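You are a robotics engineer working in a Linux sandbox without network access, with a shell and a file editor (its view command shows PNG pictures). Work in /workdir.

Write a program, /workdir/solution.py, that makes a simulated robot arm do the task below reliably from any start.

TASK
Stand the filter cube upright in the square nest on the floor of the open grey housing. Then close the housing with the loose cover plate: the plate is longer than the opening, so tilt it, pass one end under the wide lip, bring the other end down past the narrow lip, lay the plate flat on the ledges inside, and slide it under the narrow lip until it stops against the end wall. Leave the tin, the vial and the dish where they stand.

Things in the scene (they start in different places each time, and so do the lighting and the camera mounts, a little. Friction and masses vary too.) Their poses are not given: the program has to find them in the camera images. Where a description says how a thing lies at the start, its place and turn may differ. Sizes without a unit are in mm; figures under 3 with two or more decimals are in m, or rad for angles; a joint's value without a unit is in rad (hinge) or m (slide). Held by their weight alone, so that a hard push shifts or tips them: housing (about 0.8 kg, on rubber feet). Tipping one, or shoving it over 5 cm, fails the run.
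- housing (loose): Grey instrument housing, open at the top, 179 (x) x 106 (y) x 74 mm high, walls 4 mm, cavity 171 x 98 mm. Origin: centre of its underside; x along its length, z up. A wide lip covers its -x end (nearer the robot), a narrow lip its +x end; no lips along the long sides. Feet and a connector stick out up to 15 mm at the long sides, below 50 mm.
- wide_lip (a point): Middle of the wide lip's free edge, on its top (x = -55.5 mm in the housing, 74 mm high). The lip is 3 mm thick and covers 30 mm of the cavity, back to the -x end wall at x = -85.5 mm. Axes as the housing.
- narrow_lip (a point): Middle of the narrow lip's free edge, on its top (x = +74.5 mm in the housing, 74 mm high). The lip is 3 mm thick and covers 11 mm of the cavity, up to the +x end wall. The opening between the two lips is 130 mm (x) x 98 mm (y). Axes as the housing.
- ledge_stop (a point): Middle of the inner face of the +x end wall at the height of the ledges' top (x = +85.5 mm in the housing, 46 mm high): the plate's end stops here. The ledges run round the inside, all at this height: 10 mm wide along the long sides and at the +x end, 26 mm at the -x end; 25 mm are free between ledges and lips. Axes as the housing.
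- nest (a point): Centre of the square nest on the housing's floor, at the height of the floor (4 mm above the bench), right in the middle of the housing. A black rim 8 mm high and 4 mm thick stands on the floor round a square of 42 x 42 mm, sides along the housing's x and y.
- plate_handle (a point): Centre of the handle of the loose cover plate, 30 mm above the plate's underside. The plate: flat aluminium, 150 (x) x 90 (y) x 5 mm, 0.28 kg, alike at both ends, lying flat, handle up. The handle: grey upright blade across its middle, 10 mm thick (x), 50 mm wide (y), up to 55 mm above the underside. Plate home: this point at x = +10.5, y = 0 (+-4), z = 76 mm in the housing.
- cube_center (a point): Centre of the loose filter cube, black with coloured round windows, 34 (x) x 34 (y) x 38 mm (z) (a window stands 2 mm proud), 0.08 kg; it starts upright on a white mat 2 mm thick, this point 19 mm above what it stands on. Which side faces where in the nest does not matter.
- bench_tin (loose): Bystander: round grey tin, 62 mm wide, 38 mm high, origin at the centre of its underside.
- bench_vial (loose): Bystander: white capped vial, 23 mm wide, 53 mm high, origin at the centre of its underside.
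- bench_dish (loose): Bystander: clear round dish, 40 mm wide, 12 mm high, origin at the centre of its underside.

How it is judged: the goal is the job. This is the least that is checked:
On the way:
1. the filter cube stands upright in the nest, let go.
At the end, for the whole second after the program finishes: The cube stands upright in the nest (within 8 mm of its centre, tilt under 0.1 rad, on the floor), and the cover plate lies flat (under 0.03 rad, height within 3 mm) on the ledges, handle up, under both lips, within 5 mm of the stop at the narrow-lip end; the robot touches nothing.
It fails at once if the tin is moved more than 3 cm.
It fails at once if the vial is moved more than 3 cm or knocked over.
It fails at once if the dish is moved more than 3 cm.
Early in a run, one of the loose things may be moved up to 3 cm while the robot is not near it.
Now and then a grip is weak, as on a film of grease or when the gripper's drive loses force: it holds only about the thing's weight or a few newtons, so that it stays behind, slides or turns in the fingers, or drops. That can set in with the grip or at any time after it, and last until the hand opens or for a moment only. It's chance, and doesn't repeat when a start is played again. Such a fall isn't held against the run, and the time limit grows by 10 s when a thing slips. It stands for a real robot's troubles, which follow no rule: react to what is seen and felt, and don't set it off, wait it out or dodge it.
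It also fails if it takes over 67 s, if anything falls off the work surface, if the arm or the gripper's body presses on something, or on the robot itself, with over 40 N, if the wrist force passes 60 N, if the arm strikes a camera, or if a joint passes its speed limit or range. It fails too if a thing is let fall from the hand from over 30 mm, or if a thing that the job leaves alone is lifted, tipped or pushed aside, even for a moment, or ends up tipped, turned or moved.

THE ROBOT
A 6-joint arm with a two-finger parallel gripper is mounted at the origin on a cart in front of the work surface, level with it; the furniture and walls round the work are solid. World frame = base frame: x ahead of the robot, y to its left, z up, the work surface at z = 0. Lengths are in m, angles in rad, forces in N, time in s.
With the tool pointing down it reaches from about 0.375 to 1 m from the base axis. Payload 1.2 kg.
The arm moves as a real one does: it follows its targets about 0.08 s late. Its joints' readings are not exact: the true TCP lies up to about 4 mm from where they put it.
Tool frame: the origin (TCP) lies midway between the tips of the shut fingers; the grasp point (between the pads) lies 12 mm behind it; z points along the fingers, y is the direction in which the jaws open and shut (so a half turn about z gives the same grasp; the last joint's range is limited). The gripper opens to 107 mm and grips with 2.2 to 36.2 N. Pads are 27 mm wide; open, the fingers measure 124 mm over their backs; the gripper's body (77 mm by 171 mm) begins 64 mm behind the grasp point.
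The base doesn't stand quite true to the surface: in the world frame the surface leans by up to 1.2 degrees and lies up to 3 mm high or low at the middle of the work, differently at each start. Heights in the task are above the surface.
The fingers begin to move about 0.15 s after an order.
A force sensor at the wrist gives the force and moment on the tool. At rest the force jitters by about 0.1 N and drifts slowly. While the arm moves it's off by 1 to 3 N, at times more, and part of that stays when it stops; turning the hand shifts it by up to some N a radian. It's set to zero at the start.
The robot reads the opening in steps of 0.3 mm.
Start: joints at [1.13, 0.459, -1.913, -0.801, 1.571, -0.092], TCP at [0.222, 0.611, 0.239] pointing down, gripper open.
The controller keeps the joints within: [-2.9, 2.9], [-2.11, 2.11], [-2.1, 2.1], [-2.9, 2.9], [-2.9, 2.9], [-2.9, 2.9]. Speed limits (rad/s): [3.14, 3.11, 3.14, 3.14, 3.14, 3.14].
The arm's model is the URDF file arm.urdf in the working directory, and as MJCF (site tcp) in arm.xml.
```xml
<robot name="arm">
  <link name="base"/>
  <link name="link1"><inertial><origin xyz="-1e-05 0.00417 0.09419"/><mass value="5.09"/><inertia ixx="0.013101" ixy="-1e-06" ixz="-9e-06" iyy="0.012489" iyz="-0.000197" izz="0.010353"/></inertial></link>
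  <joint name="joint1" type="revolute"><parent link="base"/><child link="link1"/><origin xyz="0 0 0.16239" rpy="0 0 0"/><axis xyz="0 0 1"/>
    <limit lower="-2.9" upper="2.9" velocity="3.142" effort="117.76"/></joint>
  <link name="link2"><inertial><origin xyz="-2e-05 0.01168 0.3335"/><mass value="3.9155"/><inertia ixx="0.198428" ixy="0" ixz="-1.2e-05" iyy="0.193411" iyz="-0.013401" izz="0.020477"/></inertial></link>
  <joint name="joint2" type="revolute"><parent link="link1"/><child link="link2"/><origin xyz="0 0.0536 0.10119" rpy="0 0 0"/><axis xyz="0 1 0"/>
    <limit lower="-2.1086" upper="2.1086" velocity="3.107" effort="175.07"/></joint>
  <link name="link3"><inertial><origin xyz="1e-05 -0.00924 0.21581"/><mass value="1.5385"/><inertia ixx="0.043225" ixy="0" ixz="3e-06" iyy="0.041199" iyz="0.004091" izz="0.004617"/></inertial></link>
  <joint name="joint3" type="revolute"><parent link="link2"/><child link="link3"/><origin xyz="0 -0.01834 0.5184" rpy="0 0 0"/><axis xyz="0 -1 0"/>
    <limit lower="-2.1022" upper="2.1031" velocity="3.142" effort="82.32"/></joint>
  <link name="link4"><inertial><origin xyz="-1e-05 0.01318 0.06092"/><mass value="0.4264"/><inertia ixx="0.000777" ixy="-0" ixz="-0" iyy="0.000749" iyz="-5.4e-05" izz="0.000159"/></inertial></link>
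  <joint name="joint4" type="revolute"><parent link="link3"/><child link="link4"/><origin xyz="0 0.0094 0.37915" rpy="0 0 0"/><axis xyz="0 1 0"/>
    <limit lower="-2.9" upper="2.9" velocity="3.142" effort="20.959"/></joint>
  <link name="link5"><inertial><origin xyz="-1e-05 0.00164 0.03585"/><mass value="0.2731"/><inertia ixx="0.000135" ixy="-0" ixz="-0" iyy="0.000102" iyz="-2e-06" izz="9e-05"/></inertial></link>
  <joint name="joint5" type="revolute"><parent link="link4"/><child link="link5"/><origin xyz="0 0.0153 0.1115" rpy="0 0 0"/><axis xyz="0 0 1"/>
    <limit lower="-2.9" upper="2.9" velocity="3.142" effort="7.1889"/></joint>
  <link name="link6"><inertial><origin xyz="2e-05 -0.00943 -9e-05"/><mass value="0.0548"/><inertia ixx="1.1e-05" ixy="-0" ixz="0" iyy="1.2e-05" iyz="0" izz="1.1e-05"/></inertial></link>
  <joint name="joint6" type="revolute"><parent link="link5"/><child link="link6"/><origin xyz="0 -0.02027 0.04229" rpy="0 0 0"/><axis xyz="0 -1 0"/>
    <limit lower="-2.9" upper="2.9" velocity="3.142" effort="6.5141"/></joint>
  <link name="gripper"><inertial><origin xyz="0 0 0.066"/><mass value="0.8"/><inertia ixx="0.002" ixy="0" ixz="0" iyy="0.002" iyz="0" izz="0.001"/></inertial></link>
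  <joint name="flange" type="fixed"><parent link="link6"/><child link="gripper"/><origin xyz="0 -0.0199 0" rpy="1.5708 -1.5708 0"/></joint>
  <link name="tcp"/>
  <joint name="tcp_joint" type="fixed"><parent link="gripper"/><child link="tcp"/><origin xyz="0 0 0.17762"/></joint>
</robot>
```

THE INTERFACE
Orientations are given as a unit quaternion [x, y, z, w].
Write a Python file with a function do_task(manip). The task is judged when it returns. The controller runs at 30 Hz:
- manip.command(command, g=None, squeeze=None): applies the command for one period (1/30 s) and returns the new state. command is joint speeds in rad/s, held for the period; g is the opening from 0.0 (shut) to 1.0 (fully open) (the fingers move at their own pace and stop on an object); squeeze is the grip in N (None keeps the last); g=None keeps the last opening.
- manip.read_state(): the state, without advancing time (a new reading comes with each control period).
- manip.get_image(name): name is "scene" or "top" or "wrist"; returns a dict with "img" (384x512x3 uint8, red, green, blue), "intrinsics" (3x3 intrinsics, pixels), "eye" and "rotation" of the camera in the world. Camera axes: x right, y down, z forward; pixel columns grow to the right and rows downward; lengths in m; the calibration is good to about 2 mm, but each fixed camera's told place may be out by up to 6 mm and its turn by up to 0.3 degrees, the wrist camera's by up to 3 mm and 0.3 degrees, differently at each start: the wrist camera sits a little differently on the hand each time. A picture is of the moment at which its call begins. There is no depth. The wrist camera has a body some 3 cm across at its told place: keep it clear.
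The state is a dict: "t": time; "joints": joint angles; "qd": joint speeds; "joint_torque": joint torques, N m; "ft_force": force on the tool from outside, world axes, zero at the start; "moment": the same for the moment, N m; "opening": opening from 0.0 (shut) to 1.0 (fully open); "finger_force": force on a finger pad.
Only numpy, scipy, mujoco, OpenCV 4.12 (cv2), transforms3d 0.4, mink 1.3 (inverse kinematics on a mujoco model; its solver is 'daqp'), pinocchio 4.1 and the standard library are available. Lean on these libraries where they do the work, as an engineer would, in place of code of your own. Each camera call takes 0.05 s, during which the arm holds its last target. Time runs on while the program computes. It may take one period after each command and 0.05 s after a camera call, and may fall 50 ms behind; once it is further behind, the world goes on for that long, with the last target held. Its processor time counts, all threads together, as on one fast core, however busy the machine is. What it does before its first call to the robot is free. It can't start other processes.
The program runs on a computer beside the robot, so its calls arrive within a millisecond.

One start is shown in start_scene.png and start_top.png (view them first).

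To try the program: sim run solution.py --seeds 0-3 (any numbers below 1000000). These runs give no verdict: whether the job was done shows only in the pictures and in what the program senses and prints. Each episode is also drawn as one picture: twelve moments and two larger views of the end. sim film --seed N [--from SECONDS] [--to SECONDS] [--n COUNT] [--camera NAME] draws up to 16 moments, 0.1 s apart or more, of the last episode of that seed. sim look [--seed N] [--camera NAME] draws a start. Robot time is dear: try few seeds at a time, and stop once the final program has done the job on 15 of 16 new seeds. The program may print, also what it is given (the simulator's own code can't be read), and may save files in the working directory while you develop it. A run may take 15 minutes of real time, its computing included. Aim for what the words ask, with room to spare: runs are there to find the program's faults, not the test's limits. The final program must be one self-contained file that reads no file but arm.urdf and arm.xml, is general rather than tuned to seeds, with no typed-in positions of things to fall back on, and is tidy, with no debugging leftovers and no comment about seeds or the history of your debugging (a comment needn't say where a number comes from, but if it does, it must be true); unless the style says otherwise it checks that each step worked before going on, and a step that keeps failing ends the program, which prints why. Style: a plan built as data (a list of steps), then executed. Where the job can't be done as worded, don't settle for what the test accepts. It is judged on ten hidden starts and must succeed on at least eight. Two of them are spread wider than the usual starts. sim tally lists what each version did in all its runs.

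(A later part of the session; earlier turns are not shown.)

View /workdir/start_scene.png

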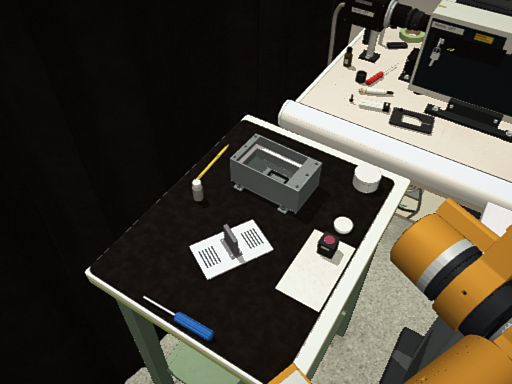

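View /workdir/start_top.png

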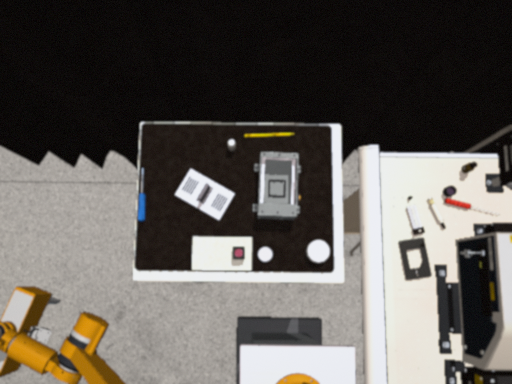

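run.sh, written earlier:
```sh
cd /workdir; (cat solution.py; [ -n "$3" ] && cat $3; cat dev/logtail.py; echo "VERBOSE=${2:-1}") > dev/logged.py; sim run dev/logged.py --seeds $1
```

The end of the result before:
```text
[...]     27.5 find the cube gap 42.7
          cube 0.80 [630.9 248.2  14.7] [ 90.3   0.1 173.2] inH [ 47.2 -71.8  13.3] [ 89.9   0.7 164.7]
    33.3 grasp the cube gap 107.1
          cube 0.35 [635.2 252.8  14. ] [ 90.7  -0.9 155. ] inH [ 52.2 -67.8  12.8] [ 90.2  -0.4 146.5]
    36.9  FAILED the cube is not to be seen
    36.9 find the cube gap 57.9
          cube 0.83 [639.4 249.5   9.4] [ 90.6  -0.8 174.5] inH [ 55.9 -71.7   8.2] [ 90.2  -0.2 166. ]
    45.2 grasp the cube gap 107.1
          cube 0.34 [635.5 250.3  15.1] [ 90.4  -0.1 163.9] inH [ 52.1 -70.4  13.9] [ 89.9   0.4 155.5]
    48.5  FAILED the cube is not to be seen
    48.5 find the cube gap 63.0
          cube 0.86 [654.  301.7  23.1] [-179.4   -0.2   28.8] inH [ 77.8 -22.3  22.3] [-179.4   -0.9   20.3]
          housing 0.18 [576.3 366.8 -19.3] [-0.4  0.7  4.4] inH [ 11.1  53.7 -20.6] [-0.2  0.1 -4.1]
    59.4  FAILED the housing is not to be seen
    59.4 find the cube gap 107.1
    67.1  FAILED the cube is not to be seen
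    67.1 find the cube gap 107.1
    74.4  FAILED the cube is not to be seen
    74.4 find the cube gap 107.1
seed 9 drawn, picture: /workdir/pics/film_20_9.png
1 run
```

```bash
cd /workdir; cat > dev/a.py <<'E'
exec(open('solution.py').read());exec(open('dev/t.py').read())
G=load(40759)
W=[s for s in G['shots'] if s[0]=='wrist' and 22<s[1]<38];print([s[1] for s in W])
mont([s[2]['img'][...,::-1] for s in W[:8]],4)
for s in G['states']:
    if 25.9<s['t']<28.3:print(round(s['t'],2),round(s['opening']*107,1),s['ft_force'],ARM.forward(s['joints'])[2,3].round(3),end=' | ')
E
python dev/a.py
```

View /workdir/dev/m.png

```text
[23.675, 25.1917, 28.775, 30.2583, 31.775, 33.2583, 36.8667]
25.91 70.1 [-3.68  0.57  0.01] 0.038 | 25.94 70.1 [-3.59 -0.1  -0.97] 0.035 | 25.98 70.1 [-3.44  0.5   0.02] 0.033 | 26.01 70.1 [-3.5  0.6 -0.2] 0.03 | 26.04 70.1 [-3.64 -0.06 -0.42] 0.029 | 26.07 70.1 [-3.84 -0.27 -0.5 ] 0.027 | 26.11 70.1 [-3.62 -0.06 -0.22] 0.027 | 26.14 70.1 [-3.45 -0.08 -0.4 ] 0.027 | 26.18 70.1 [-3.29  0.32 -0.08] 0.027 | 26.21 70.1 [-3.59 -0.06  0.08] 0.027 | 26.24 70.1 [-3.59 -0.01 -0.03] 0.027 | 26.27 70.1 [-3.66 -0.06 -0.17] 0.027 | 26.31 70.1 [-3.43  0.02 -0.08] 0.027 | 26.34 69.2 [-3.56 -0.05  0.15] 0.027 | 26.38 65.6 [-3.58 -0.01 -0.09] 0.027 | 26.41 59.9 [ 8.46  2.74 -1.34] 0.027 | 26.44 54.0 [ 0.74  0.68 -1.19] 0.027 | 26.48 52.6 [1.78 1.27 7.16] 0.028 | 26.51 52.3 [-0.58  1.    5.05] 0.029 | 26.54 52.3 [-1.4   0.85  4.22] 0.029 | 26.57 52.3 [-1.36  0.59  3.95] 0.029 | 26.61 52.3 [-1.11  0.89  3.88] 0.029 | 26.64 52.3 [-1.23  0.99  3.99] 0.029 | 26.68 52.3 [-0.91  1.    3.99] 0.029 | 26.71 52.3 [-1.49  0.65  3.3 ] 0.029 | 26.74 52.3 [-2.38  0.54  2.36] 0.029 | 26.77 52.0 [-3.77  0.44  1.3 ] 0.03 | 26.81 52.0 [-5.52 -0.99 -1.25] 0.031 | 26.84 51.7 [-6.67 -0.04 -3.78] 0.032 | 26.88 51.7 [-6.03  0.62 -4.74] 0.033 | 26.91 51.4 [-5.9  -0.77 -3.76] 0.036 | 26.94 51.4 [-4.91 -0.46 -1.98] 0.037 | 26.98 51.4 [-5.73 -0.3  -4.38] 0.036 | 27.01 51.4 [-2.74 -0.17 -3.92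] 0.035 | 27.04 51.4 [-0.54  0.67 -3.63] 0.035 | 27.07 51.7 [-1.3   0.32 -3.39] 0.035 | 27.11 51.7 [-0.12  0.63 -3.87] 0.035 | 27.14 51.4 [-1.3   0.48 -4.8 ] 0.036 | 27.18 51.4 [-3.33 -0.25 -6.06] 0.037 | 27.21 51.4 [-5.18 -0.38 -6.5 ] 0.039 | 27.24 51.4 [-5.6   0.03 -6.24] 0.042 | 27.27 51.4 [-5.01 -0.81 -6.26] 0.045 | 27.31 51.4 [-4.66  0.08 -5.73] 0.049 | 27.34 51.4 [-4.87 -0.58 -6.68] 0.052 | 27.38 50.0 [-4.01 -1.17 -4.06] 0.056 | 27.41 42.4 [-10.51   1.5   -5.21] 0.06 | 27.44 42.4 [-1.9  -0.14 -6.46] 0.064 | 27.48 42.7 [-4.42 -0.85 -5.4 ] 0.067 | 27.51 42.7 [-4.47 -0.15 -5.31] 0.07 | 27.54 42.7 [-4.27 -0.62 -5.45] 0.072 | 27.57 42.7 [-4.06 -0.36 -5.43] 0.073 | 27.61 42.7 [-4.08 -0.3  -5.97] 0.074 | 27.64 42.7 [-3.66 -0.31 -6.14] 0.074 | 27.68 42.7 [-3.14  0.08 -6.35] 0.074 | 27.71 42.7 [-4.71  0.46 -7.64] 0.074 | 27.74 43.0 [-4.54 -0.24 -7.9 ] 0.076 | 27.77 43.0 [-4.79  0.24 -8.74] 0.078 | 27.81 43.0 [-4.79  0.01 -8.18] 0.082 | 27.84 43.0 [-5.17  0.27 -7.78] 0.088 | 27.88 42.7 [-5.06  0.23 -7.87] 0.095 | 27.91 41.5 [-5.61  0.21 -6.13] 0.103 | 27.94 38.4 [-4.35  0.57  1.04] 0.112 | 27.98 28.8 [  5.55   5.71 -13.4 ] 0.121 | 28.01 26.6 [-5.73  0.23 -8.07] 0.128 | 28.04 24.3 [-4.49 -0.43 -8.44] 0.134 | 28.07 21.8 [-4.67 -0.8  -7.22] 0.14 | 28.11 19.2 [-6.41 -1.48 -6.74] 0.144 | 28.14 17.2 [-4.96 -0.98 -6.78] 0.147 | 28.18 15.5 [-5.97 -0.5  -6.79] 0.148 | 28.21 14.7 [-6.01 -0.86 -7.17] 0.149 | 28.24 14.4 [-6.11 -1.67 -8.  ] 0.149 | 28.27 15.0 [-3.39 -2.09 -9.65] 0.149 |
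```

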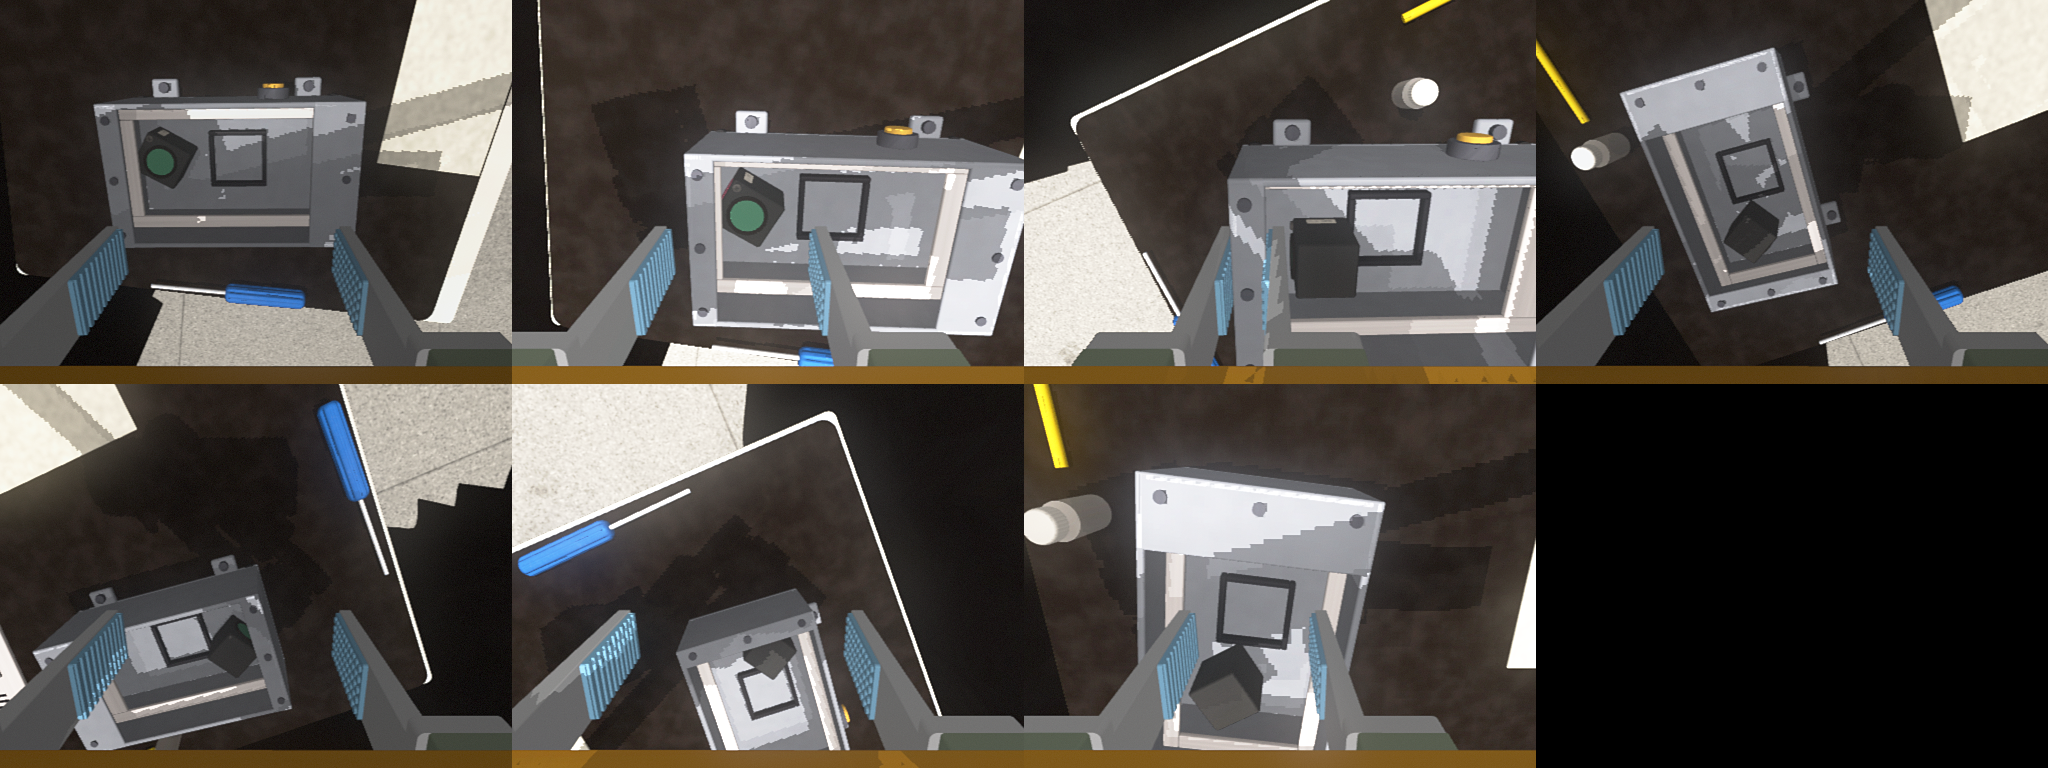

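```bash
cd /workdir; python - <<'E'
import sys;sys.path.insert(0,'dev');from ed import Ed
e=Ed()
e.r('''"""Points that fill the fingers, the gripper's body and the wrist camera, in the tool frame."""
    pad = gap / 2
    fingers = grid(span(13.5, 13.5), (-pad - 9, -pad, pad, pad + 9), np.linspace(-76, 0, 32))''','''"""Points in the tool frame that fill the gripper's body, the camera, and the fingers as they close."""
    sweep = np.arange(gap / 2 + 9, CUBE_WIDTH / 2 - 1, -3.5)
    fingers = grid(span(13.5, 13.5), np.r_[sweep, -sweep], np.linspace(-76, 0, 27))''')
e.r("        self.held_gap = None  # the gap in mm while a thing is held","        self.least_gap = None  # while a thing is held: the gap in mm below which it must have gone")
e.r("self.gap < self.held_gap - 4","self.gap < self.held_gap")
e.r("self.held_gap = closed","self.held_gap = least")
e.t=e.t.replace("held_gap","least_gap")
e.r('''    place = job.poses[CUBE]
    if tilt_of''','''    place = job.poses[CUBE]
    job.arm.set_gap(CUBE_GAP - 8)
    if tilt_of''')
e.r("        job.arm.set_gap(CUBE_GAP, wait=False)\n        views","        views")
e.r("    job.arm.move([mm(0, 0, 5) @ job.arm.tool, mm(0, 0, 5) @ job.arm.tool @ mm(0, 0, -50)], NEAR)\n","""    clear = shift(from_under_ledges(job)) @ job.arm.tool
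    job.arm.move([clear, mm(0, 0, 30) @ clear], CAREFUL, 7)
""")
e.r("def lift_cube(job):\n    job.test_lift([12 * MM * Z])","def lift_cube(job):\n    clear = from_under_ledges(job)\n    job.test_lift([clear, clear + 12 * MM * Z])")
e.r("def right_cube(",'''def from_under_ledges(job):
    """The level shift that frees the way up for a cube inside the housing."""
    corners = transform(job.in_housing(CUBE), grid(*CUBE.boxes[0])) / MM
    if corners[:, 2].min() > LEDGE or not over(HOUSING, job.poses[HOUSING], job.poses[CUBE][:3, 3]):
        return np.zeros(3)
    need = (np.maximum((WIDE_LIP + 2, 2 - LEDGE_EDGE) - corners[:, :2].min(0), 0)
            + np.minimum((NARROW_LIP - 2, LEDGE_EDGE - 2) - corners[:, :2].max(0), 0))
    return job.poses[HOUSING][:3, :2] @ need * MM


def right_cube(''')
e.r("WIDE_LIP, NARROW_LIP, END_WALL = -55.5, 74.5, 85.5","WIDE_LIP, NARROW_LIP, END_WALL, LEDGE_EDGE = -55.5, 74.5, 85.5, 39")
e.r("(39 * s, 53 * s)","(LEDGE_EDGE * s, 53 * s)");e.r("(-59.5, 75.5), (-39, 39)","(-59.5, 75.5), (-LEDGE_EDGE, LEDGE_EDGE)")
e.w()
E
cat > dev/a.py <<'E'
exec(open('solution.py').read());exec(open('dev/t.py').read())
G=load(40759);H=G['fits'][9][2];print(G['fits'][9][0])
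j=Job(_Fake());j.poses[HOUSING]=H
for c in [G['fits'][10][2],H@mm(58,3,23)@DOWN,H@mm(12,0,28)@turn(-Y*.24),H@mm(0,10,28)@turn(X*.24),H@mm(0,0,21)@turn(Y*1.57),H@mm(0,0,21)@turn(X*1.57),H@mm(-45,3,23),H@mm(-72,0,93),H@mm(-112,0,19),H@mm(0,0,31)@turn(Z*.7)]:
    j.poses[CUBE]=c;t=time.time();print(show(inverse(H)@c),end='')
    try:a=j.choose(CUBE,cube_grasps(c));print('   ',show(inverse(H)@a[0]),a[1:],from_under_ledges(j)*1000,round(time.time()-t,2))
    except StepFailed as e:print(e,time.time()-t)
E
python dev/a.py; sh dev/run.sh 100-107 0 | grep -v drawn
```

```text
housing
[60.37 -4.58 20.23] [90.3   0.21 60.23]there is no room for the hand at the cube 1.1905505657196045
[58.  3. 23.] [180.   0.   0.]    [59.55  3.   17.2 ] [-180.   15. -180.] (40, True) [-2.18 -0.32  0.03] 0.24
[12.  0. 28.] [ -0.   -13.75  -0.  ]    [10.57  0.   33.83] [-166.25    0.    -90.  ] (54, True) [0. 0. 0.] 0.12
[ 0. 10. 28.] [13.75  0.    0.  ]    [ 0.   11.43 22.17] [-180.     13.75  -90.  ] (54, True) [0. 0. 0.] 0.08
[ 0.  0. 21.] [-0.   89.95 -0.  ]    [ 0.  0. 15.] [180.    -0.05   0.  ] (54, False) [0. 0. 0.] 0.13
[ 0.  0. 21.] [89.95  0.    0.  ]    [ 0.   -1.55 26.8 ] [180.    14.95 -90.  ] (54, True) [0. 0. 0.] 0.08
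[-45.   3.  23.] [-0.  0. -0.]    [-46.55   3.    17.2 ] [180. -15. 180.] (40, True) [ 8.11  1.21 -0.1 ] 0.17
[-72.   0.  93.] [-0.  0. -0.]    [-72.   0.  87.] [180.   0. -90.] (54, True) [0. 0. 0.] 0.08
[-112.    0.   19.] [-0.  0. -0.]    [-112.    0.   13.] [180.   0. 180.] (54, True) [0. 0. 0.] 0.08
[ 0.  0. 31.] [ 0.    0.   40.11]    [ 0.  0. 25.] [180.     0.   -49.89] (54, True) [0. 0. 0.] 0.08
seed 100: ran (29.52 s, 1.59 s of it while the program computed)
  peaks (forces smoothed over 0.04 s; joint_speed as a share of its limit): {'wrist_N': 5.38, 'joint_speed': 0.73}
  printed:
    The plate lies on the ledges, 0.1 mm from the stop.
    Done: the cube is in the nest and the housing is closed.
    dev/log_52585.pkl
    ['True after 12.5 of 16.0 peak 7.3 end 5.8', 'True after 3.0 of 9.0 peak 6.6 end 4.7', 'True after 18.8 of 22.2 peak 5.8 end 3.1'] min support {'cube': 0.93, 'plate': 0.76, 'housing': 0.69} [' [ 0.1 -0.1 20.6] [-0.8  0.5  0.8]'] [' [10.6 -0.5 46.8] [-0.1 -0.1  0. ]']
seed 101: ran (29.79 s, 1.62 s of it while the program computed)
  peaks (forces smoothed over 0.04 s; joint_speed as a share of its limit): {'wrist_N': 5.03, 'joint_speed': 0.73}
  printed:
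    The plate lies on the ledges, 0.0 mm from the stop.
    Done: the cube is in the nest and the housing is closed.
    dev/log_51882.pkl
    ['True after 13.6 of 16.0 peak 6.1 end 4.7', 'True after 0.4 of 9.0 peak 6.4 end 3.9', 'True after 18.9 of 22.0 peak 5.6 end 3.6'] min support {'cube': 0.91, 'plate': 0.87, 'housing': 0.74} [' [ 0.2  0.  21.3] [-0.2  0.4  0.1]'] [' [11.1  0.9 47.4] [ 0.4 -0.1  0.1]']
seed 102: ran (29.89 s, 1.46 s of it while the program computed)
  peaks (forces smoothed over 0.04 s; joint_speed as a share of its limit): {'wrist_N': 4.98, 'joint_speed': 0.73}
  printed:
    The plate lies on the ledges, 0.1 mm from the stop.
    Done: the cube is in the nest and the housing is closed.
    dev/log_67283.pkl
    ['True after 12.3 of 16.0 peak 6.5 end 5.3', 'True after 2.6 of 9.0 peak 5.5 end 4.5', 'True after 18.5 of 22.2 peak 5.4 end 3.6'] min support {'cube': 0.91, 'plate': 0.76, 'housing': 0.72} [' [ 0.1 -0.  18.6] [-1.3  0.1 -0.2]'] [' [10.2  0.9 46.8] [1.1 0.3 0.2]']
seed 103: ran (31.07 s, 1.67 s of it while the program computed)
  peaks (forces smoothed over 0.04 s; joint_speed as a share of its limit): {'wrist_N': 4.94, 'joint_speed': 0.73}
  printed:
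    The plate lies on the ledges, 0.1 mm from the stop.
    Done: the cube is in the nest and the housing is closed.
    dev/log_48803.pkl
    ['True after 12.9 of 16.0 peak 6.1 end 4.7', 'True after 2.8 of 9.0 peak 6.3 end 3.6', 'True after 18.7 of 21.8 peak 5.3 end 3.8'] min support {'cube': 0.9, 'plate': 0.82, 'housing': 0.72} [' [ 0.2 -0.5 21.8] [-0.9 -0.2 -0.2]'] [' [10.7  0.7 46.8] [-0.3 -0.3 -0. ]']
seed 104: ran (32.26 s, 3.09 s of it while the program computed)
  peaks (forces smoothed over 0.04 s; joint_speed as a share of its limit): {'wrist_N': 5.54, 'joint_speed': 0.73}
  printed:
    The plate lies on the ledges, 0.1 mm from the stop.
    Done: the cube is in the nest and the housing is closed.
    dev/log_94304.pkl
    ['True after 12.7 of 16.0 peak 7.5 end 5.8', 'True after 2.9 of 9.0 peak 6.1 end 4.1', 'True after 18.8 of 21.7 peak 5.6 end 4.2'] min support {'cube': 0.88, 'plate': 0.87, 'housing': 0.71} [' [ 0.1 -0.4 21.1] [-1.1  0.3  0.1]'] [' [10.8  0.8 46.9] [ 0.7  0.1 -0. ]']
seed 105: ran (29.2 s, 1.73 s of it while the program computed)
  peaks (forces smoothed over 0.04 s; joint_speed as a share of its limit): {'wrist_N': 5.09, 'joint_speed': 0.73}
  printed:
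    The plate lies on the ledges, 0.0 mm from the stop.
    Done: the cube is in the nest and the housing is closed.
    dev/log_10205.pkl
    ['True after 13.0 of 16.0 peak 6.9 end 5.7', 'True after 2.1 of 9.0 peak 6.5 end 3.6', 'True after 18.4 of 21.7 peak 4.9 end 3.6'] min support {'cube': 0.97, 'plate': 0.79, 'housing': 0.67} [' [ 0.7 -0.1 21.3] [-0.   0.3 -0. ]'] [' [10.8  0.7 47.4] [0.2 0.1 0.1]']
seed 106: ran (39.03 s, 1.48 s of it while the program computed)
  peaks (forces smoothed over 0.04 s; joint_speed as a share of its limit): {'wrist_N': 5.34, 'joint_speed': 0.73}
  printed:
    21.2 s: could not lift the plate: the plate slid in the fingers
    The plate lies on the ledges, 0.0 mm from the stop.
    Done: the cube is in the nest and the housing is closed.
    dev/log_9411.pkl
    ['False after 15.9 of 16.0 peak 2.4 end 1.7', 'False after 14.5 of 13.3 peak 0.4 end 0.0', 'True after 3.3 of 9.0 peak 6.2 end 5.8', 'True after 18.9 of 22.2 peak 5.6 end 3.6'] min support {'cube': 0.95, 'plate': 0.82, 'housing': 0.7} [' [-0.1 -1.2 22.8] [-1.7  1.5  0.3]'] [' [11.1  0.6 47.2] [0.9 0.2 0.1]']
seed 107: ran (31.63 s, 1.98 s of it while the program computed)
  peaks (forces smoothed over 0.04 s; joint_speed as a share of its limit): {'wrist_N': 5.33, 'joint_speed': 0.73}
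  printed:
    The plate lies on the ledges, 0.0 mm from the stop.
    Done: the cube is in the nest and the housing is closed.
    dev/log_67724.pkl
    ['True after 13.1 of 16.0 peak 6.7 end 5.4', 'True after 3.3 of 9.0 peak 6.2 end 4.7', 'True after 18.2 of 21.8 peak 5.9 end 3.9'] min support {'cube': 0.95, 'plate': 0.84, 'housing': 0.66} [' [ 0.9 -0.2 20.1] [-0.1 -0.4 -0.5]'] [' [10.7  0.6 46.9] [ 0.1 -0.1  0.1]']
8 run
```

```bash
cd /workdir; cat > dev/a.py <<'E'
exec(open('solution.py').read());exec(open('dev/t.py').read())
G=load(51882);print('\n'.join(G['steps'][-17:]));print(sorted({round(s['finger_force']) for s in G['states'] if 18.5<s['t']<24}))
I=[]
for n in(52585,67283,10205):
    G=load(n);P=[f for f in G['fits'] if f[0]=='plate'];print([round(float(f[3]),2) for f in P]);f=min(P,key=lambda f:f[3]);I.append(draw(vw(G,f[1]),PLATE,f[2],512)[64:448])
I.append(I[0]*0)
for n in(52585,51882,67283,48803,94304,10205,9411,67724):I.append(load(n)['shots'][-1][2]['img'][...,::-1])
mont(I,4)
E
python dev/a.py
```

View /workdir/dev/m.png

```text
      plate 0.97 [550.1  19.2   2.2] [-1.  -0.6 34. ] inH [ -91.5 -202.6    0.3] [-0.2  0.1 30.6]
18.3 lift the plate gap 9.9
      plate 0.95 [551.7  18.9  15.3] [-0.7 -0.7 34.2] inH [ -89.7 -202.9   13.4] [ 0.  -0.  30.8]   grip [ -0.    0.2 -15.2] [ 0.5  0.1 90.2]
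18.8 carry the plate over the housing gap 9.9
      plate 0.92 [657.2 229.6 107.7] [ -0.  -13.    3.5] inH [ 29.6   0.7 104.9] [  0.3 -12.    0.1]   grip [ -0.5   0.2 -15.1] [ 0.7  0.2 90.3]
      housing 0.83 [629.  226.3   1.9] [-0.5 -1.   3.3] inH [-0.6 -0.4 -0.5] [-0.2 -0.  -0.1]
21.1 pass the plate under the wide lip gap 9.9
      plate 0.93 [622.6 226.8  70.2] [ -0.5 -12.6   3.4] inH [-5.2  0.3 68.4] [  0.  -11.6   0.1]   grip [ -0.5   0.2 -14.8] [ 0.7  0.7 90.3]
22.9 lay the plate on the ledges gap 9.9
      touch True after 0.4 of 9.0 peak 6.4 end 3.9
      plate 0.96 [623.  226.1  50.3] [-0.2 -0.7  3.4] inH [-5.2 -0.2 48.5] [0.2 0.3 0.1]   grip [ -0.    0.1 -14.6] [ 0.9  1.1 90.5]
24.4 slide the plate to the stop gap 9.9
      plate 0.96 [623.1 226.1  50.6] [-0.1 -0.6  3.5] inH [-5.1 -0.2 48.7] [0.3 0.4 0.2]   grip [ -0.    0.2 -14.3] [ 1.   1.2 90.6]
      touch True after 18.9 of 22.0 peak 5.6 end 3.6
27.3 confirm that the housing is closed gap 35.9
      plate 0.87 [639.1 228.1  49.5] [-0.  -1.1  3.4] inH [11.1  0.9 47.4] [ 0.4 -0.1  0.1]
      housing 0.87 [629.7 226.7   2.4] [-0.4 -1.2  3.4] inH [0.7 0.4 0.5] [ 0.1 -0.2  0.1]
[32]
[1.0, 1.0, 0.96, 0.95, 0.85, 0.76, 0.93, 0.93, 0.86]
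[1.0, 0.99, 0.97, 0.94, 0.88, 0.86, 0.93, 0.93, 0.76]
[1.0, 0.99, 0.96, 0.95, 0.79, 0.88, 0.96, 0.95, 0.88]
```

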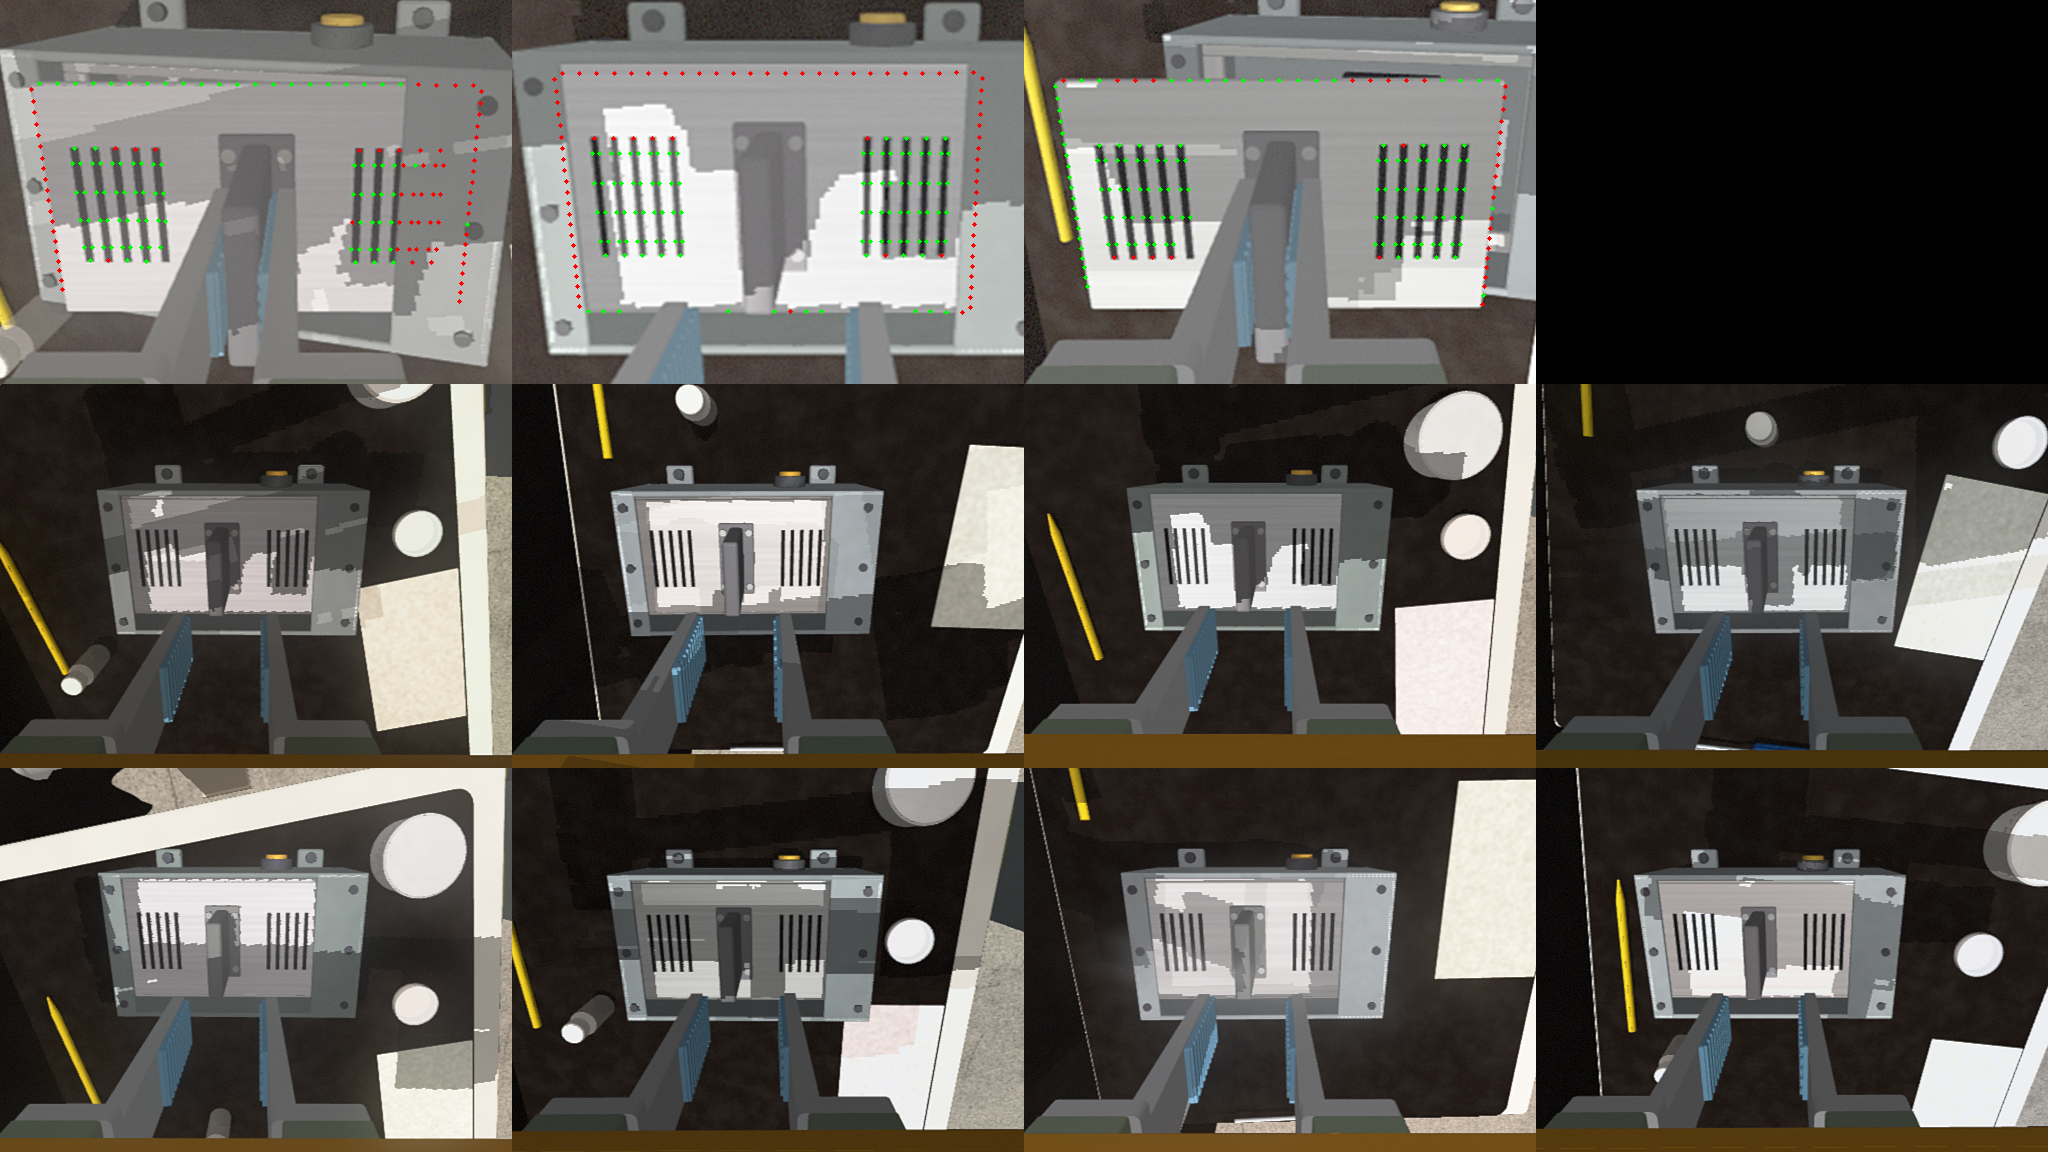

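```bash
cd /workdir; python - <<'E'
import sys,ast,re;sys.path.insert(0,'dev');from ed import Ed
e=Ed()
e.r("min_support=0.66","min_support=0.6")
e.r("LEDGE + 5.5, 12","LEDGE + 6.5, 12");e.r("LEDGE + 4.5, 0","LEDGE + 6.5, 0");e.r("[:3, 2], 9 * MM, 4)","[:3, 2], 11 * MM, 4)")
e.r("        state = least_squares(residuals, state, args=[part[np.isfinite(distances)] for part in found], max_nfev=6).x","        found = [part[np.isfinite(distances)] for part in found]\n        state = least_squares(residuals, state, args=found, max_nfev=6).x")
e.r("job.look_at(level((*WORK_AREA[:, 0] + (0.15, 0.2), 0), 0), along - np.pi / 2)","job.look_at(PARKING, -np.pi / 2)")
e.r("BENCH = Body(","PARKING = mm(450, 0, 0)  # above here the arm hides little of the bench from the fixed cameras\nBENCH = Body(")
e.w()
for n in set(re.findall(r'def (\w+)',e.t))|set(re.findall(r'\b[A-Z_]{3,}\b',e.t)):
    if len(re.findall(r'\b'+n+r'\b',e.t))<2:print('unused',n)
print(max(map(len,e.t.split('\n'))),[l for l in e.t.split('\n') if 'open(' in l or 'print(' in l])
E
sim run solution.py --seeds 200-207 | grep -v drawn; sim run solution.py --seeds 208-215 | grep -v drawn
```

```text
unused CHAIN_APPROX_NONE
unused TM_CCOEFF_NORMED
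unused BORDER_REPLICATE
unused RETR_EXTERNAL
unused INTER_CUBIC
115 ['    print(f"The plate lies on the ledges, {abs(short):.1f} mm from the stop.")', '        print(f"{job.arm.state[\'t\']:.1f} s: {reason}")', '            print(f"Giving up after {MAX_SETBACKS} tries: {reason}")', '    print("Done: the cube is in the nest and the housing is closed.")']
seed 200: ran (29.74 s, 1.51 s of it while the program computed)
  peaks (forces smoothed over 0.04 s; joint_speed as a share of its limit): {'wrist_N': 4.44, 'joint_speed': 0.73}
  printed:
    The plate lies on the ledges, 0.0 mm from the stop.
    Done: the cube is in the nest and the housing is closed.
seed 201: ran (29.45 s, 1.62 s of it while the program computed)
  peaks (forces smoothed over 0.04 s; joint_speed as a share of its limit): {'wrist_N': 5.81, 'joint_speed': 0.73}
  printed:
    The plate lies on the ledges, 0.1 mm from the stop.
    Done: the cube is in the nest and the housing is closed.
seed 202: ran (30.41 s, 1.48 s of it while the program computed)
  peaks (forces smoothed over 0.04 s; joint_speed as a share of its limit): {'wrist_N': 5.6, 'joint_speed': 0.73}
  printed:
    The plate lies on the ledges, 0.1 mm from the stop.
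    Done: the cube is in the nest and the housing is closed.
seed 203: ran (36.93 s, 1.61 s of it while the program computed)
  peaks (forces smoothed over 0.04 s; joint_speed as a share of its limit): {'wrist_N': 5.86, 'joint_speed': 0.73}
  printed:
    8.5 s: could not lift the cube: the cube slid in the fingers
    The plate lies on the ledges, 0.0 mm from the stop.
    Done: the cube is in the nest and the housing is closed.
seed 204: ran (29.95 s, 1.85 s of it while the program computed)
  peaks (forces smoothed over 0.04 s; joint_speed as a share of its limit): {'wrist_N': 5.28, 'joint_speed': 0.73}
  printed:
    The plate lies on the ledges, 0.1 mm from the stop.
    Done: the cube is in the nest and the housing is closed.
seed 205: ran (30.06 s, 1.29 s of it while the program computed)
  peaks (forces smoothed over 0.04 s; joint_speed as a share of its limit): {'wrist_N': 5.32, 'joint_speed': 0.73}
  printed:
    The plate lies on the ledges, 0.0 mm from the stop.
    Done: the cube is in the nest and the housing is closed.
seed 206: ran (31.08 s, 2.18 s of it while the program computed)
  peaks (forces smoothed over 0.04 s; joint_speed as a share of its limit): {'wrist_N': 5.94, 'joint_speed': 0.73}
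  printed:
    The plate lies on the ledges, 0.0 mm from the stop.
    Done: the cube is in the nest and the housing is closed.
seed 207: ran (29.51 s, 1.51 s of it while the program computed)
  peaks (forces smoothed over 0.04 s; joint_speed as a share of its limit): {'wrist_N': 5.04, 'joint_speed': 0.73}
  printed:
    The plate lies on the ledges, 0.0 mm from the stop.
    Done: the cube is in the nest and the housing is closed.
8 run
seed 208: ran (30.22 s, 1.66 s of it while the program computed)
  peaks (forces smoothed over 0.04 s; joint_speed as a share of its limit): {'wrist_N': 5.17, 'joint_speed': 0.73}
  printed:
    The plate lies on the ledges, 0.0 mm from the stop.
    Done: the cube is in the nest and the housing is closed.
seed 209: ran (30.17 s, 2.03 s of it while the program computed)
  peaks (forces smoothed over 0.04 s; joint_speed as a share of its limit): {'wrist_N': 5.95, 'joint_speed': 0.73}
  printed:
    The plate lies on the ledges, 0.0 mm from the stop.
    Done: the cube is in the nest and the housing is closed.
seed 210: ran (31.38 s, 1.85 s of it while the program computed)
  peaks (forces smoothed over 0.04 s; joint_speed as a share of its limit): {'wrist_N': 5.14, 'joint_speed': 0.73}
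  printed:
    The plate lies on the ledges, 0.0 mm from the stop.
    Done: the cube is in the nest and the housing is closed.
seed 211: ran (42.23 s, 2.3 s of it while the program computed)
  peaks (forces smoothed over 0.04 s; joint_speed as a share of its limit): {'wrist_N': 4.81, 'joint_speed': 0.73}
  printed:
    8.7 s: could not lift the cube: the cube slid in the fingers
    26.8 s: could not lift the plate: the plate slid in the fingers
    The plate lies on the ledges, 0.1 mm from the stop.
    Done: the cube is in the nest and the housing is closed.
seed 212: ran (32.55 s, 2.05 s of it while the program computed)
  peaks (forces smoothed over 0.04 s; joint_speed as a share of its limit): {'wrist_N': 5.09, 'joint_speed': 0.73}
  printed:
    The plate lies on the ledges, 0.0 mm from the stop.
    Done: the cube is in the nest and the housing is closed.
seed 213: ran (32.2 s, 2.17 s of it while the program computed)
  peaks (forces smoothed over 0.04 s; joint_speed as a share of its limit): {'wrist_N': 5.8, 'joint_speed': 0.73}
  printed:
    The plate lies on the ledges, 0.0 mm from the stop.
    Done: the cube is in the nest and the housing is closed.
seed 214: ran (30.47 s, 2.08 s of it while the program computed)
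  peaks (forces smoothed over 0.04 s; joint_speed as a share of its limit): {'wrist_N': 5.36, 'joint_speed': 0.73}
  printed:
    The plate lies on the ledges, 0.1 mm from the stop.
    Done: the cube is in the nest and the housing is closed.
seed 215: ran (30.35 s, 2.15 s of it while the program computed)
  peaks (forces smoothed over 0.04 s; joint_speed as a share of its limit): {'wrist_N': 5.04, 'joint_speed': 0.73}
  printed:
    The plate lies on the ledges, 0.1 mm from the stop.
    Done: the cube is in the nest and the housing is closed.
8 run
```

```bash
cd /workdir; python -c "
import cv2,glob,numpy as np
I=[]
for s in range(200,216):
    a=cv2.imread(glob.glob(f'pics/film_*_{s}.png')[0]);sc=np.vstack([a[55:225,60:250],a[505:675,960:1150]]);w=a[715:1055,110:470];I.append(np.hstack([sc,w]))
cv2.imwrite('dev/m.png',np.vstack([np.hstack(I[i:i+4]) for i in range(0,16,4)]))"; sim tally | tail -25
```

View /workdir/dev/m.png

```text
versions 1-4: 4 runs
version 5, dev/logged.py: 1 runs, on seeds 0; peak wrist force 5 N, highest fall 0 mm, largest shift of a thing to be left alone 0 mm
version 6, dev/logged.py: 2 runs, on seeds 1,16; peak wrist force 16 N, highest fall 0 mm, largest shift of a thing to be left alone 0 mm
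version 7, dev/logged.py: 1 runs, on seeds 1; peak wrist force 5 N, highest fall 0 mm, largest shift of a thing to be left alone 0 mm
version 8, dev/logged.py: 6 runs, on seeds 2-7; peak wrist force 6 N, highest fall 0 mm, largest shift of a thing to be left alone 0 mm
version 9, dev/logged.py: 1 runs, on seeds 8; peak wrist force 11 N, highest fall 60 mm, largest shift of a thing to be left alone 0 mm
version 10, dev/logged.py: 1 runs, on seeds 9; peak wrist force 2 N, highest fall 74 mm, largest shift of a thing to be left alone 0 mm
version 11, dev/logged.py: 1 runs, on seeds 7; peak wrist force 3 N, highest fall 0 mm, largest shift of a thing to be left alone 0 mm
version 12, dev/logged.py: 1 runs, on seeds 9; peak wrist force 2 N, highest fall 71 mm, largest shift of a thing to be left alone 0 mm
version 13, dev/logged.py: 1 runs, on seeds 17; peak wrist force 13 N, highest fall 0 mm, largest shift of a thing to be left alone 0 mm
version 14, dev/logged.py: 1 runs, on seeds 9; peak wrist force 12 N, highest fall 56 mm, largest shift of a thing to be left alone 46 mm
version 15, dev/logged.py: 8 runs, on seeds 100-107; peak wrist force 6 N, highest fall 0 mm, largest shift of a thing to be left alone 0 mm
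version 16, solution.py as it stands: 16 runs, on seeds 200-215; peak wrist force 6 N, highest fall 0 mm, largest shift of a thing to be left alone 0 mm
```

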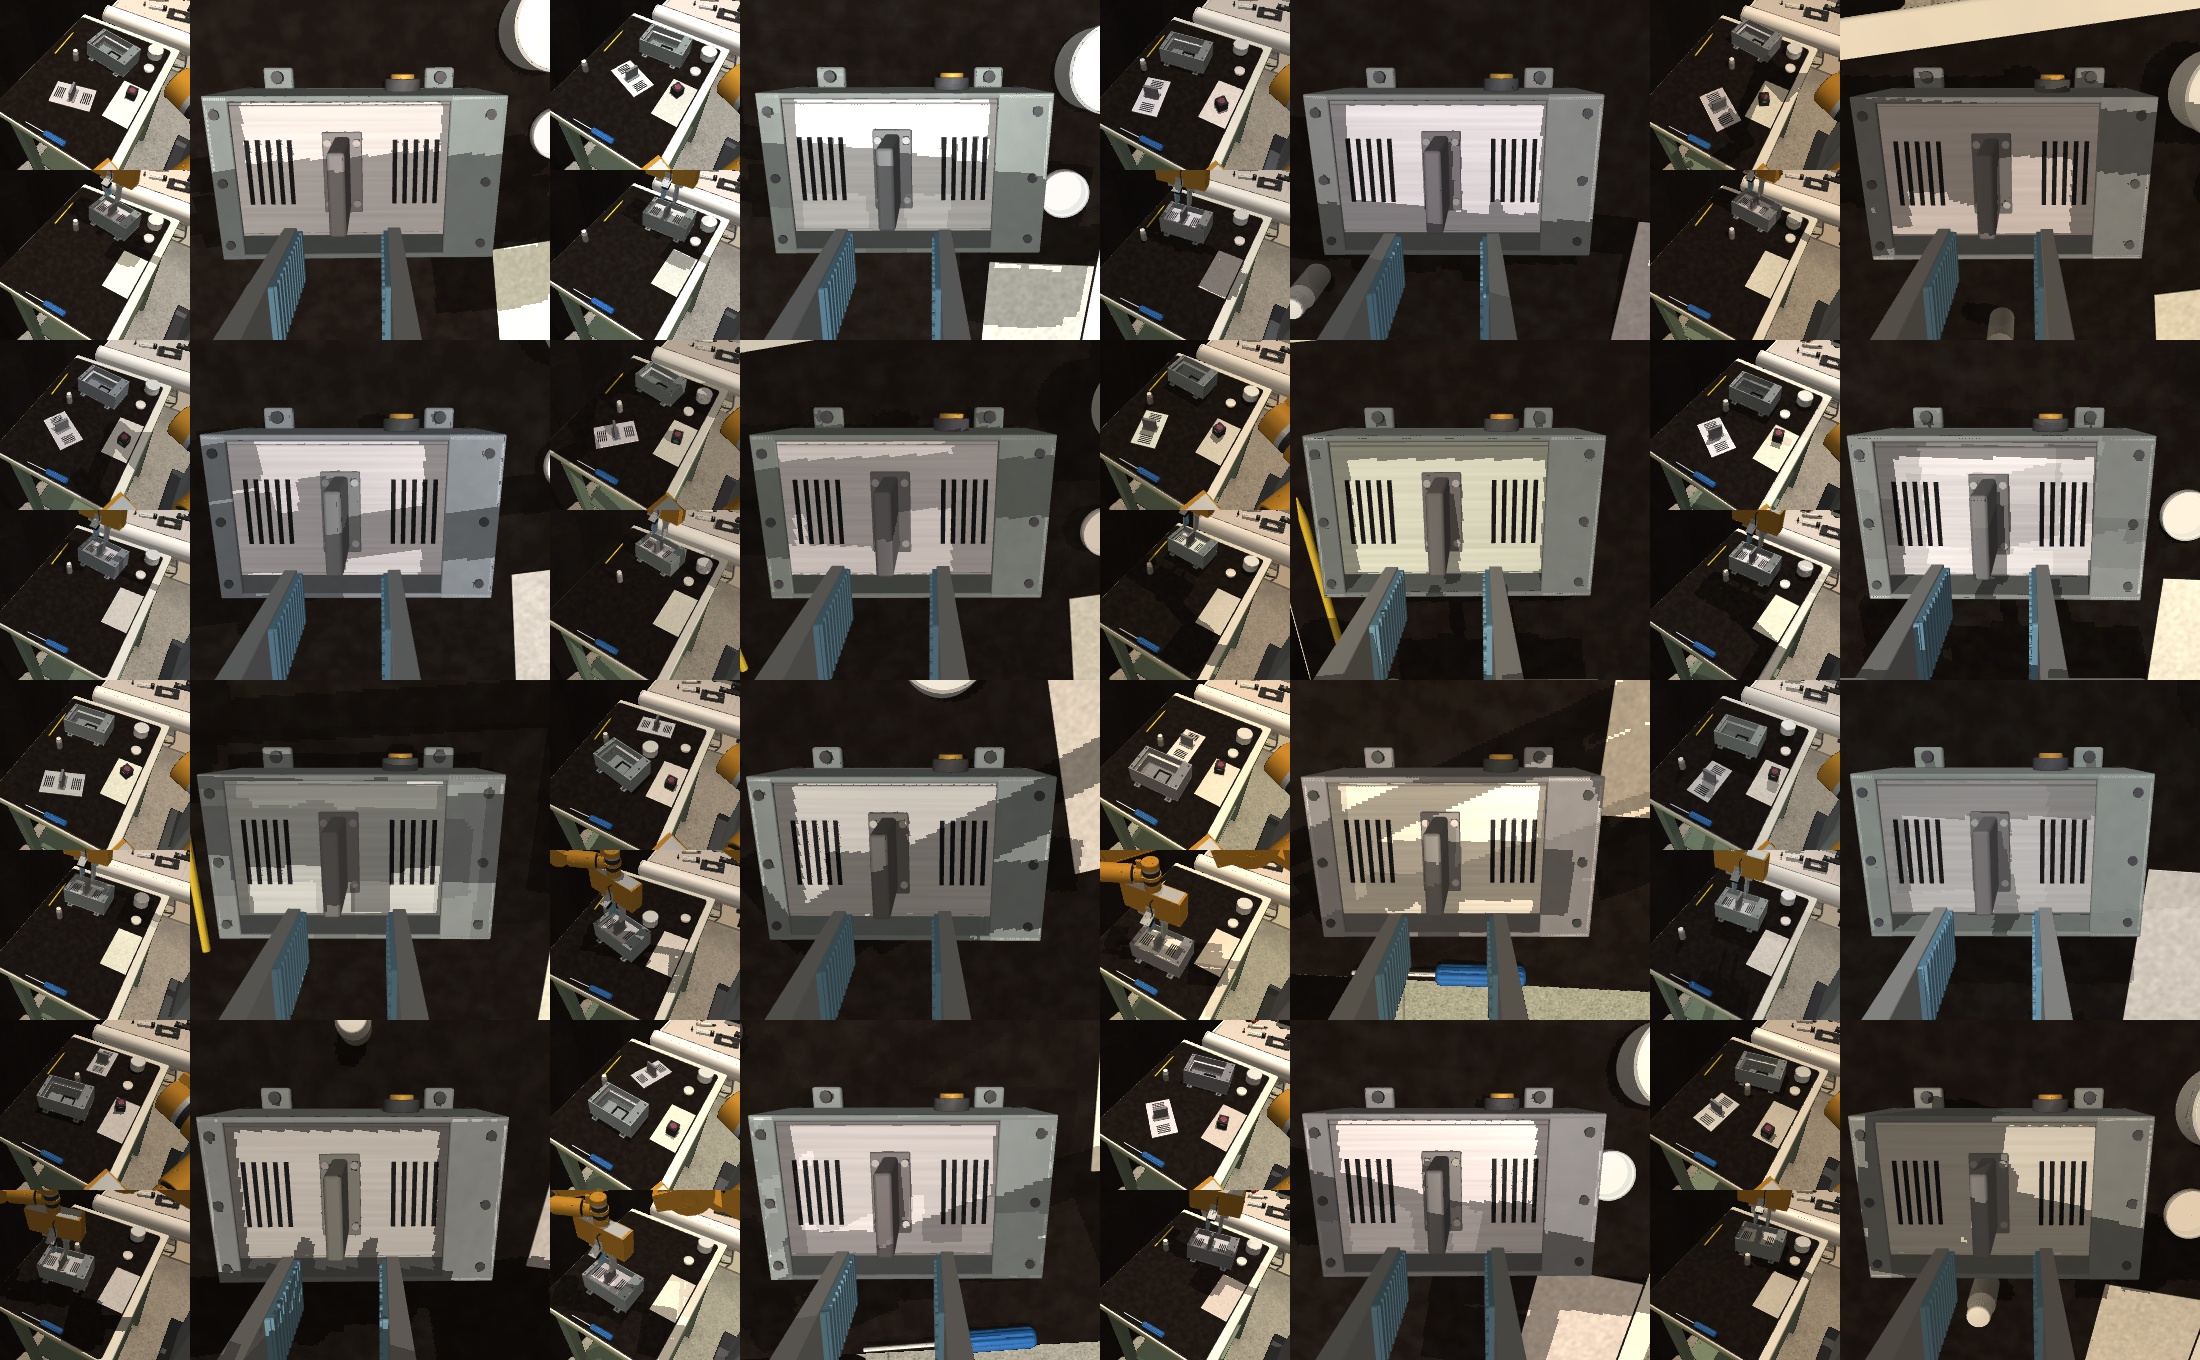

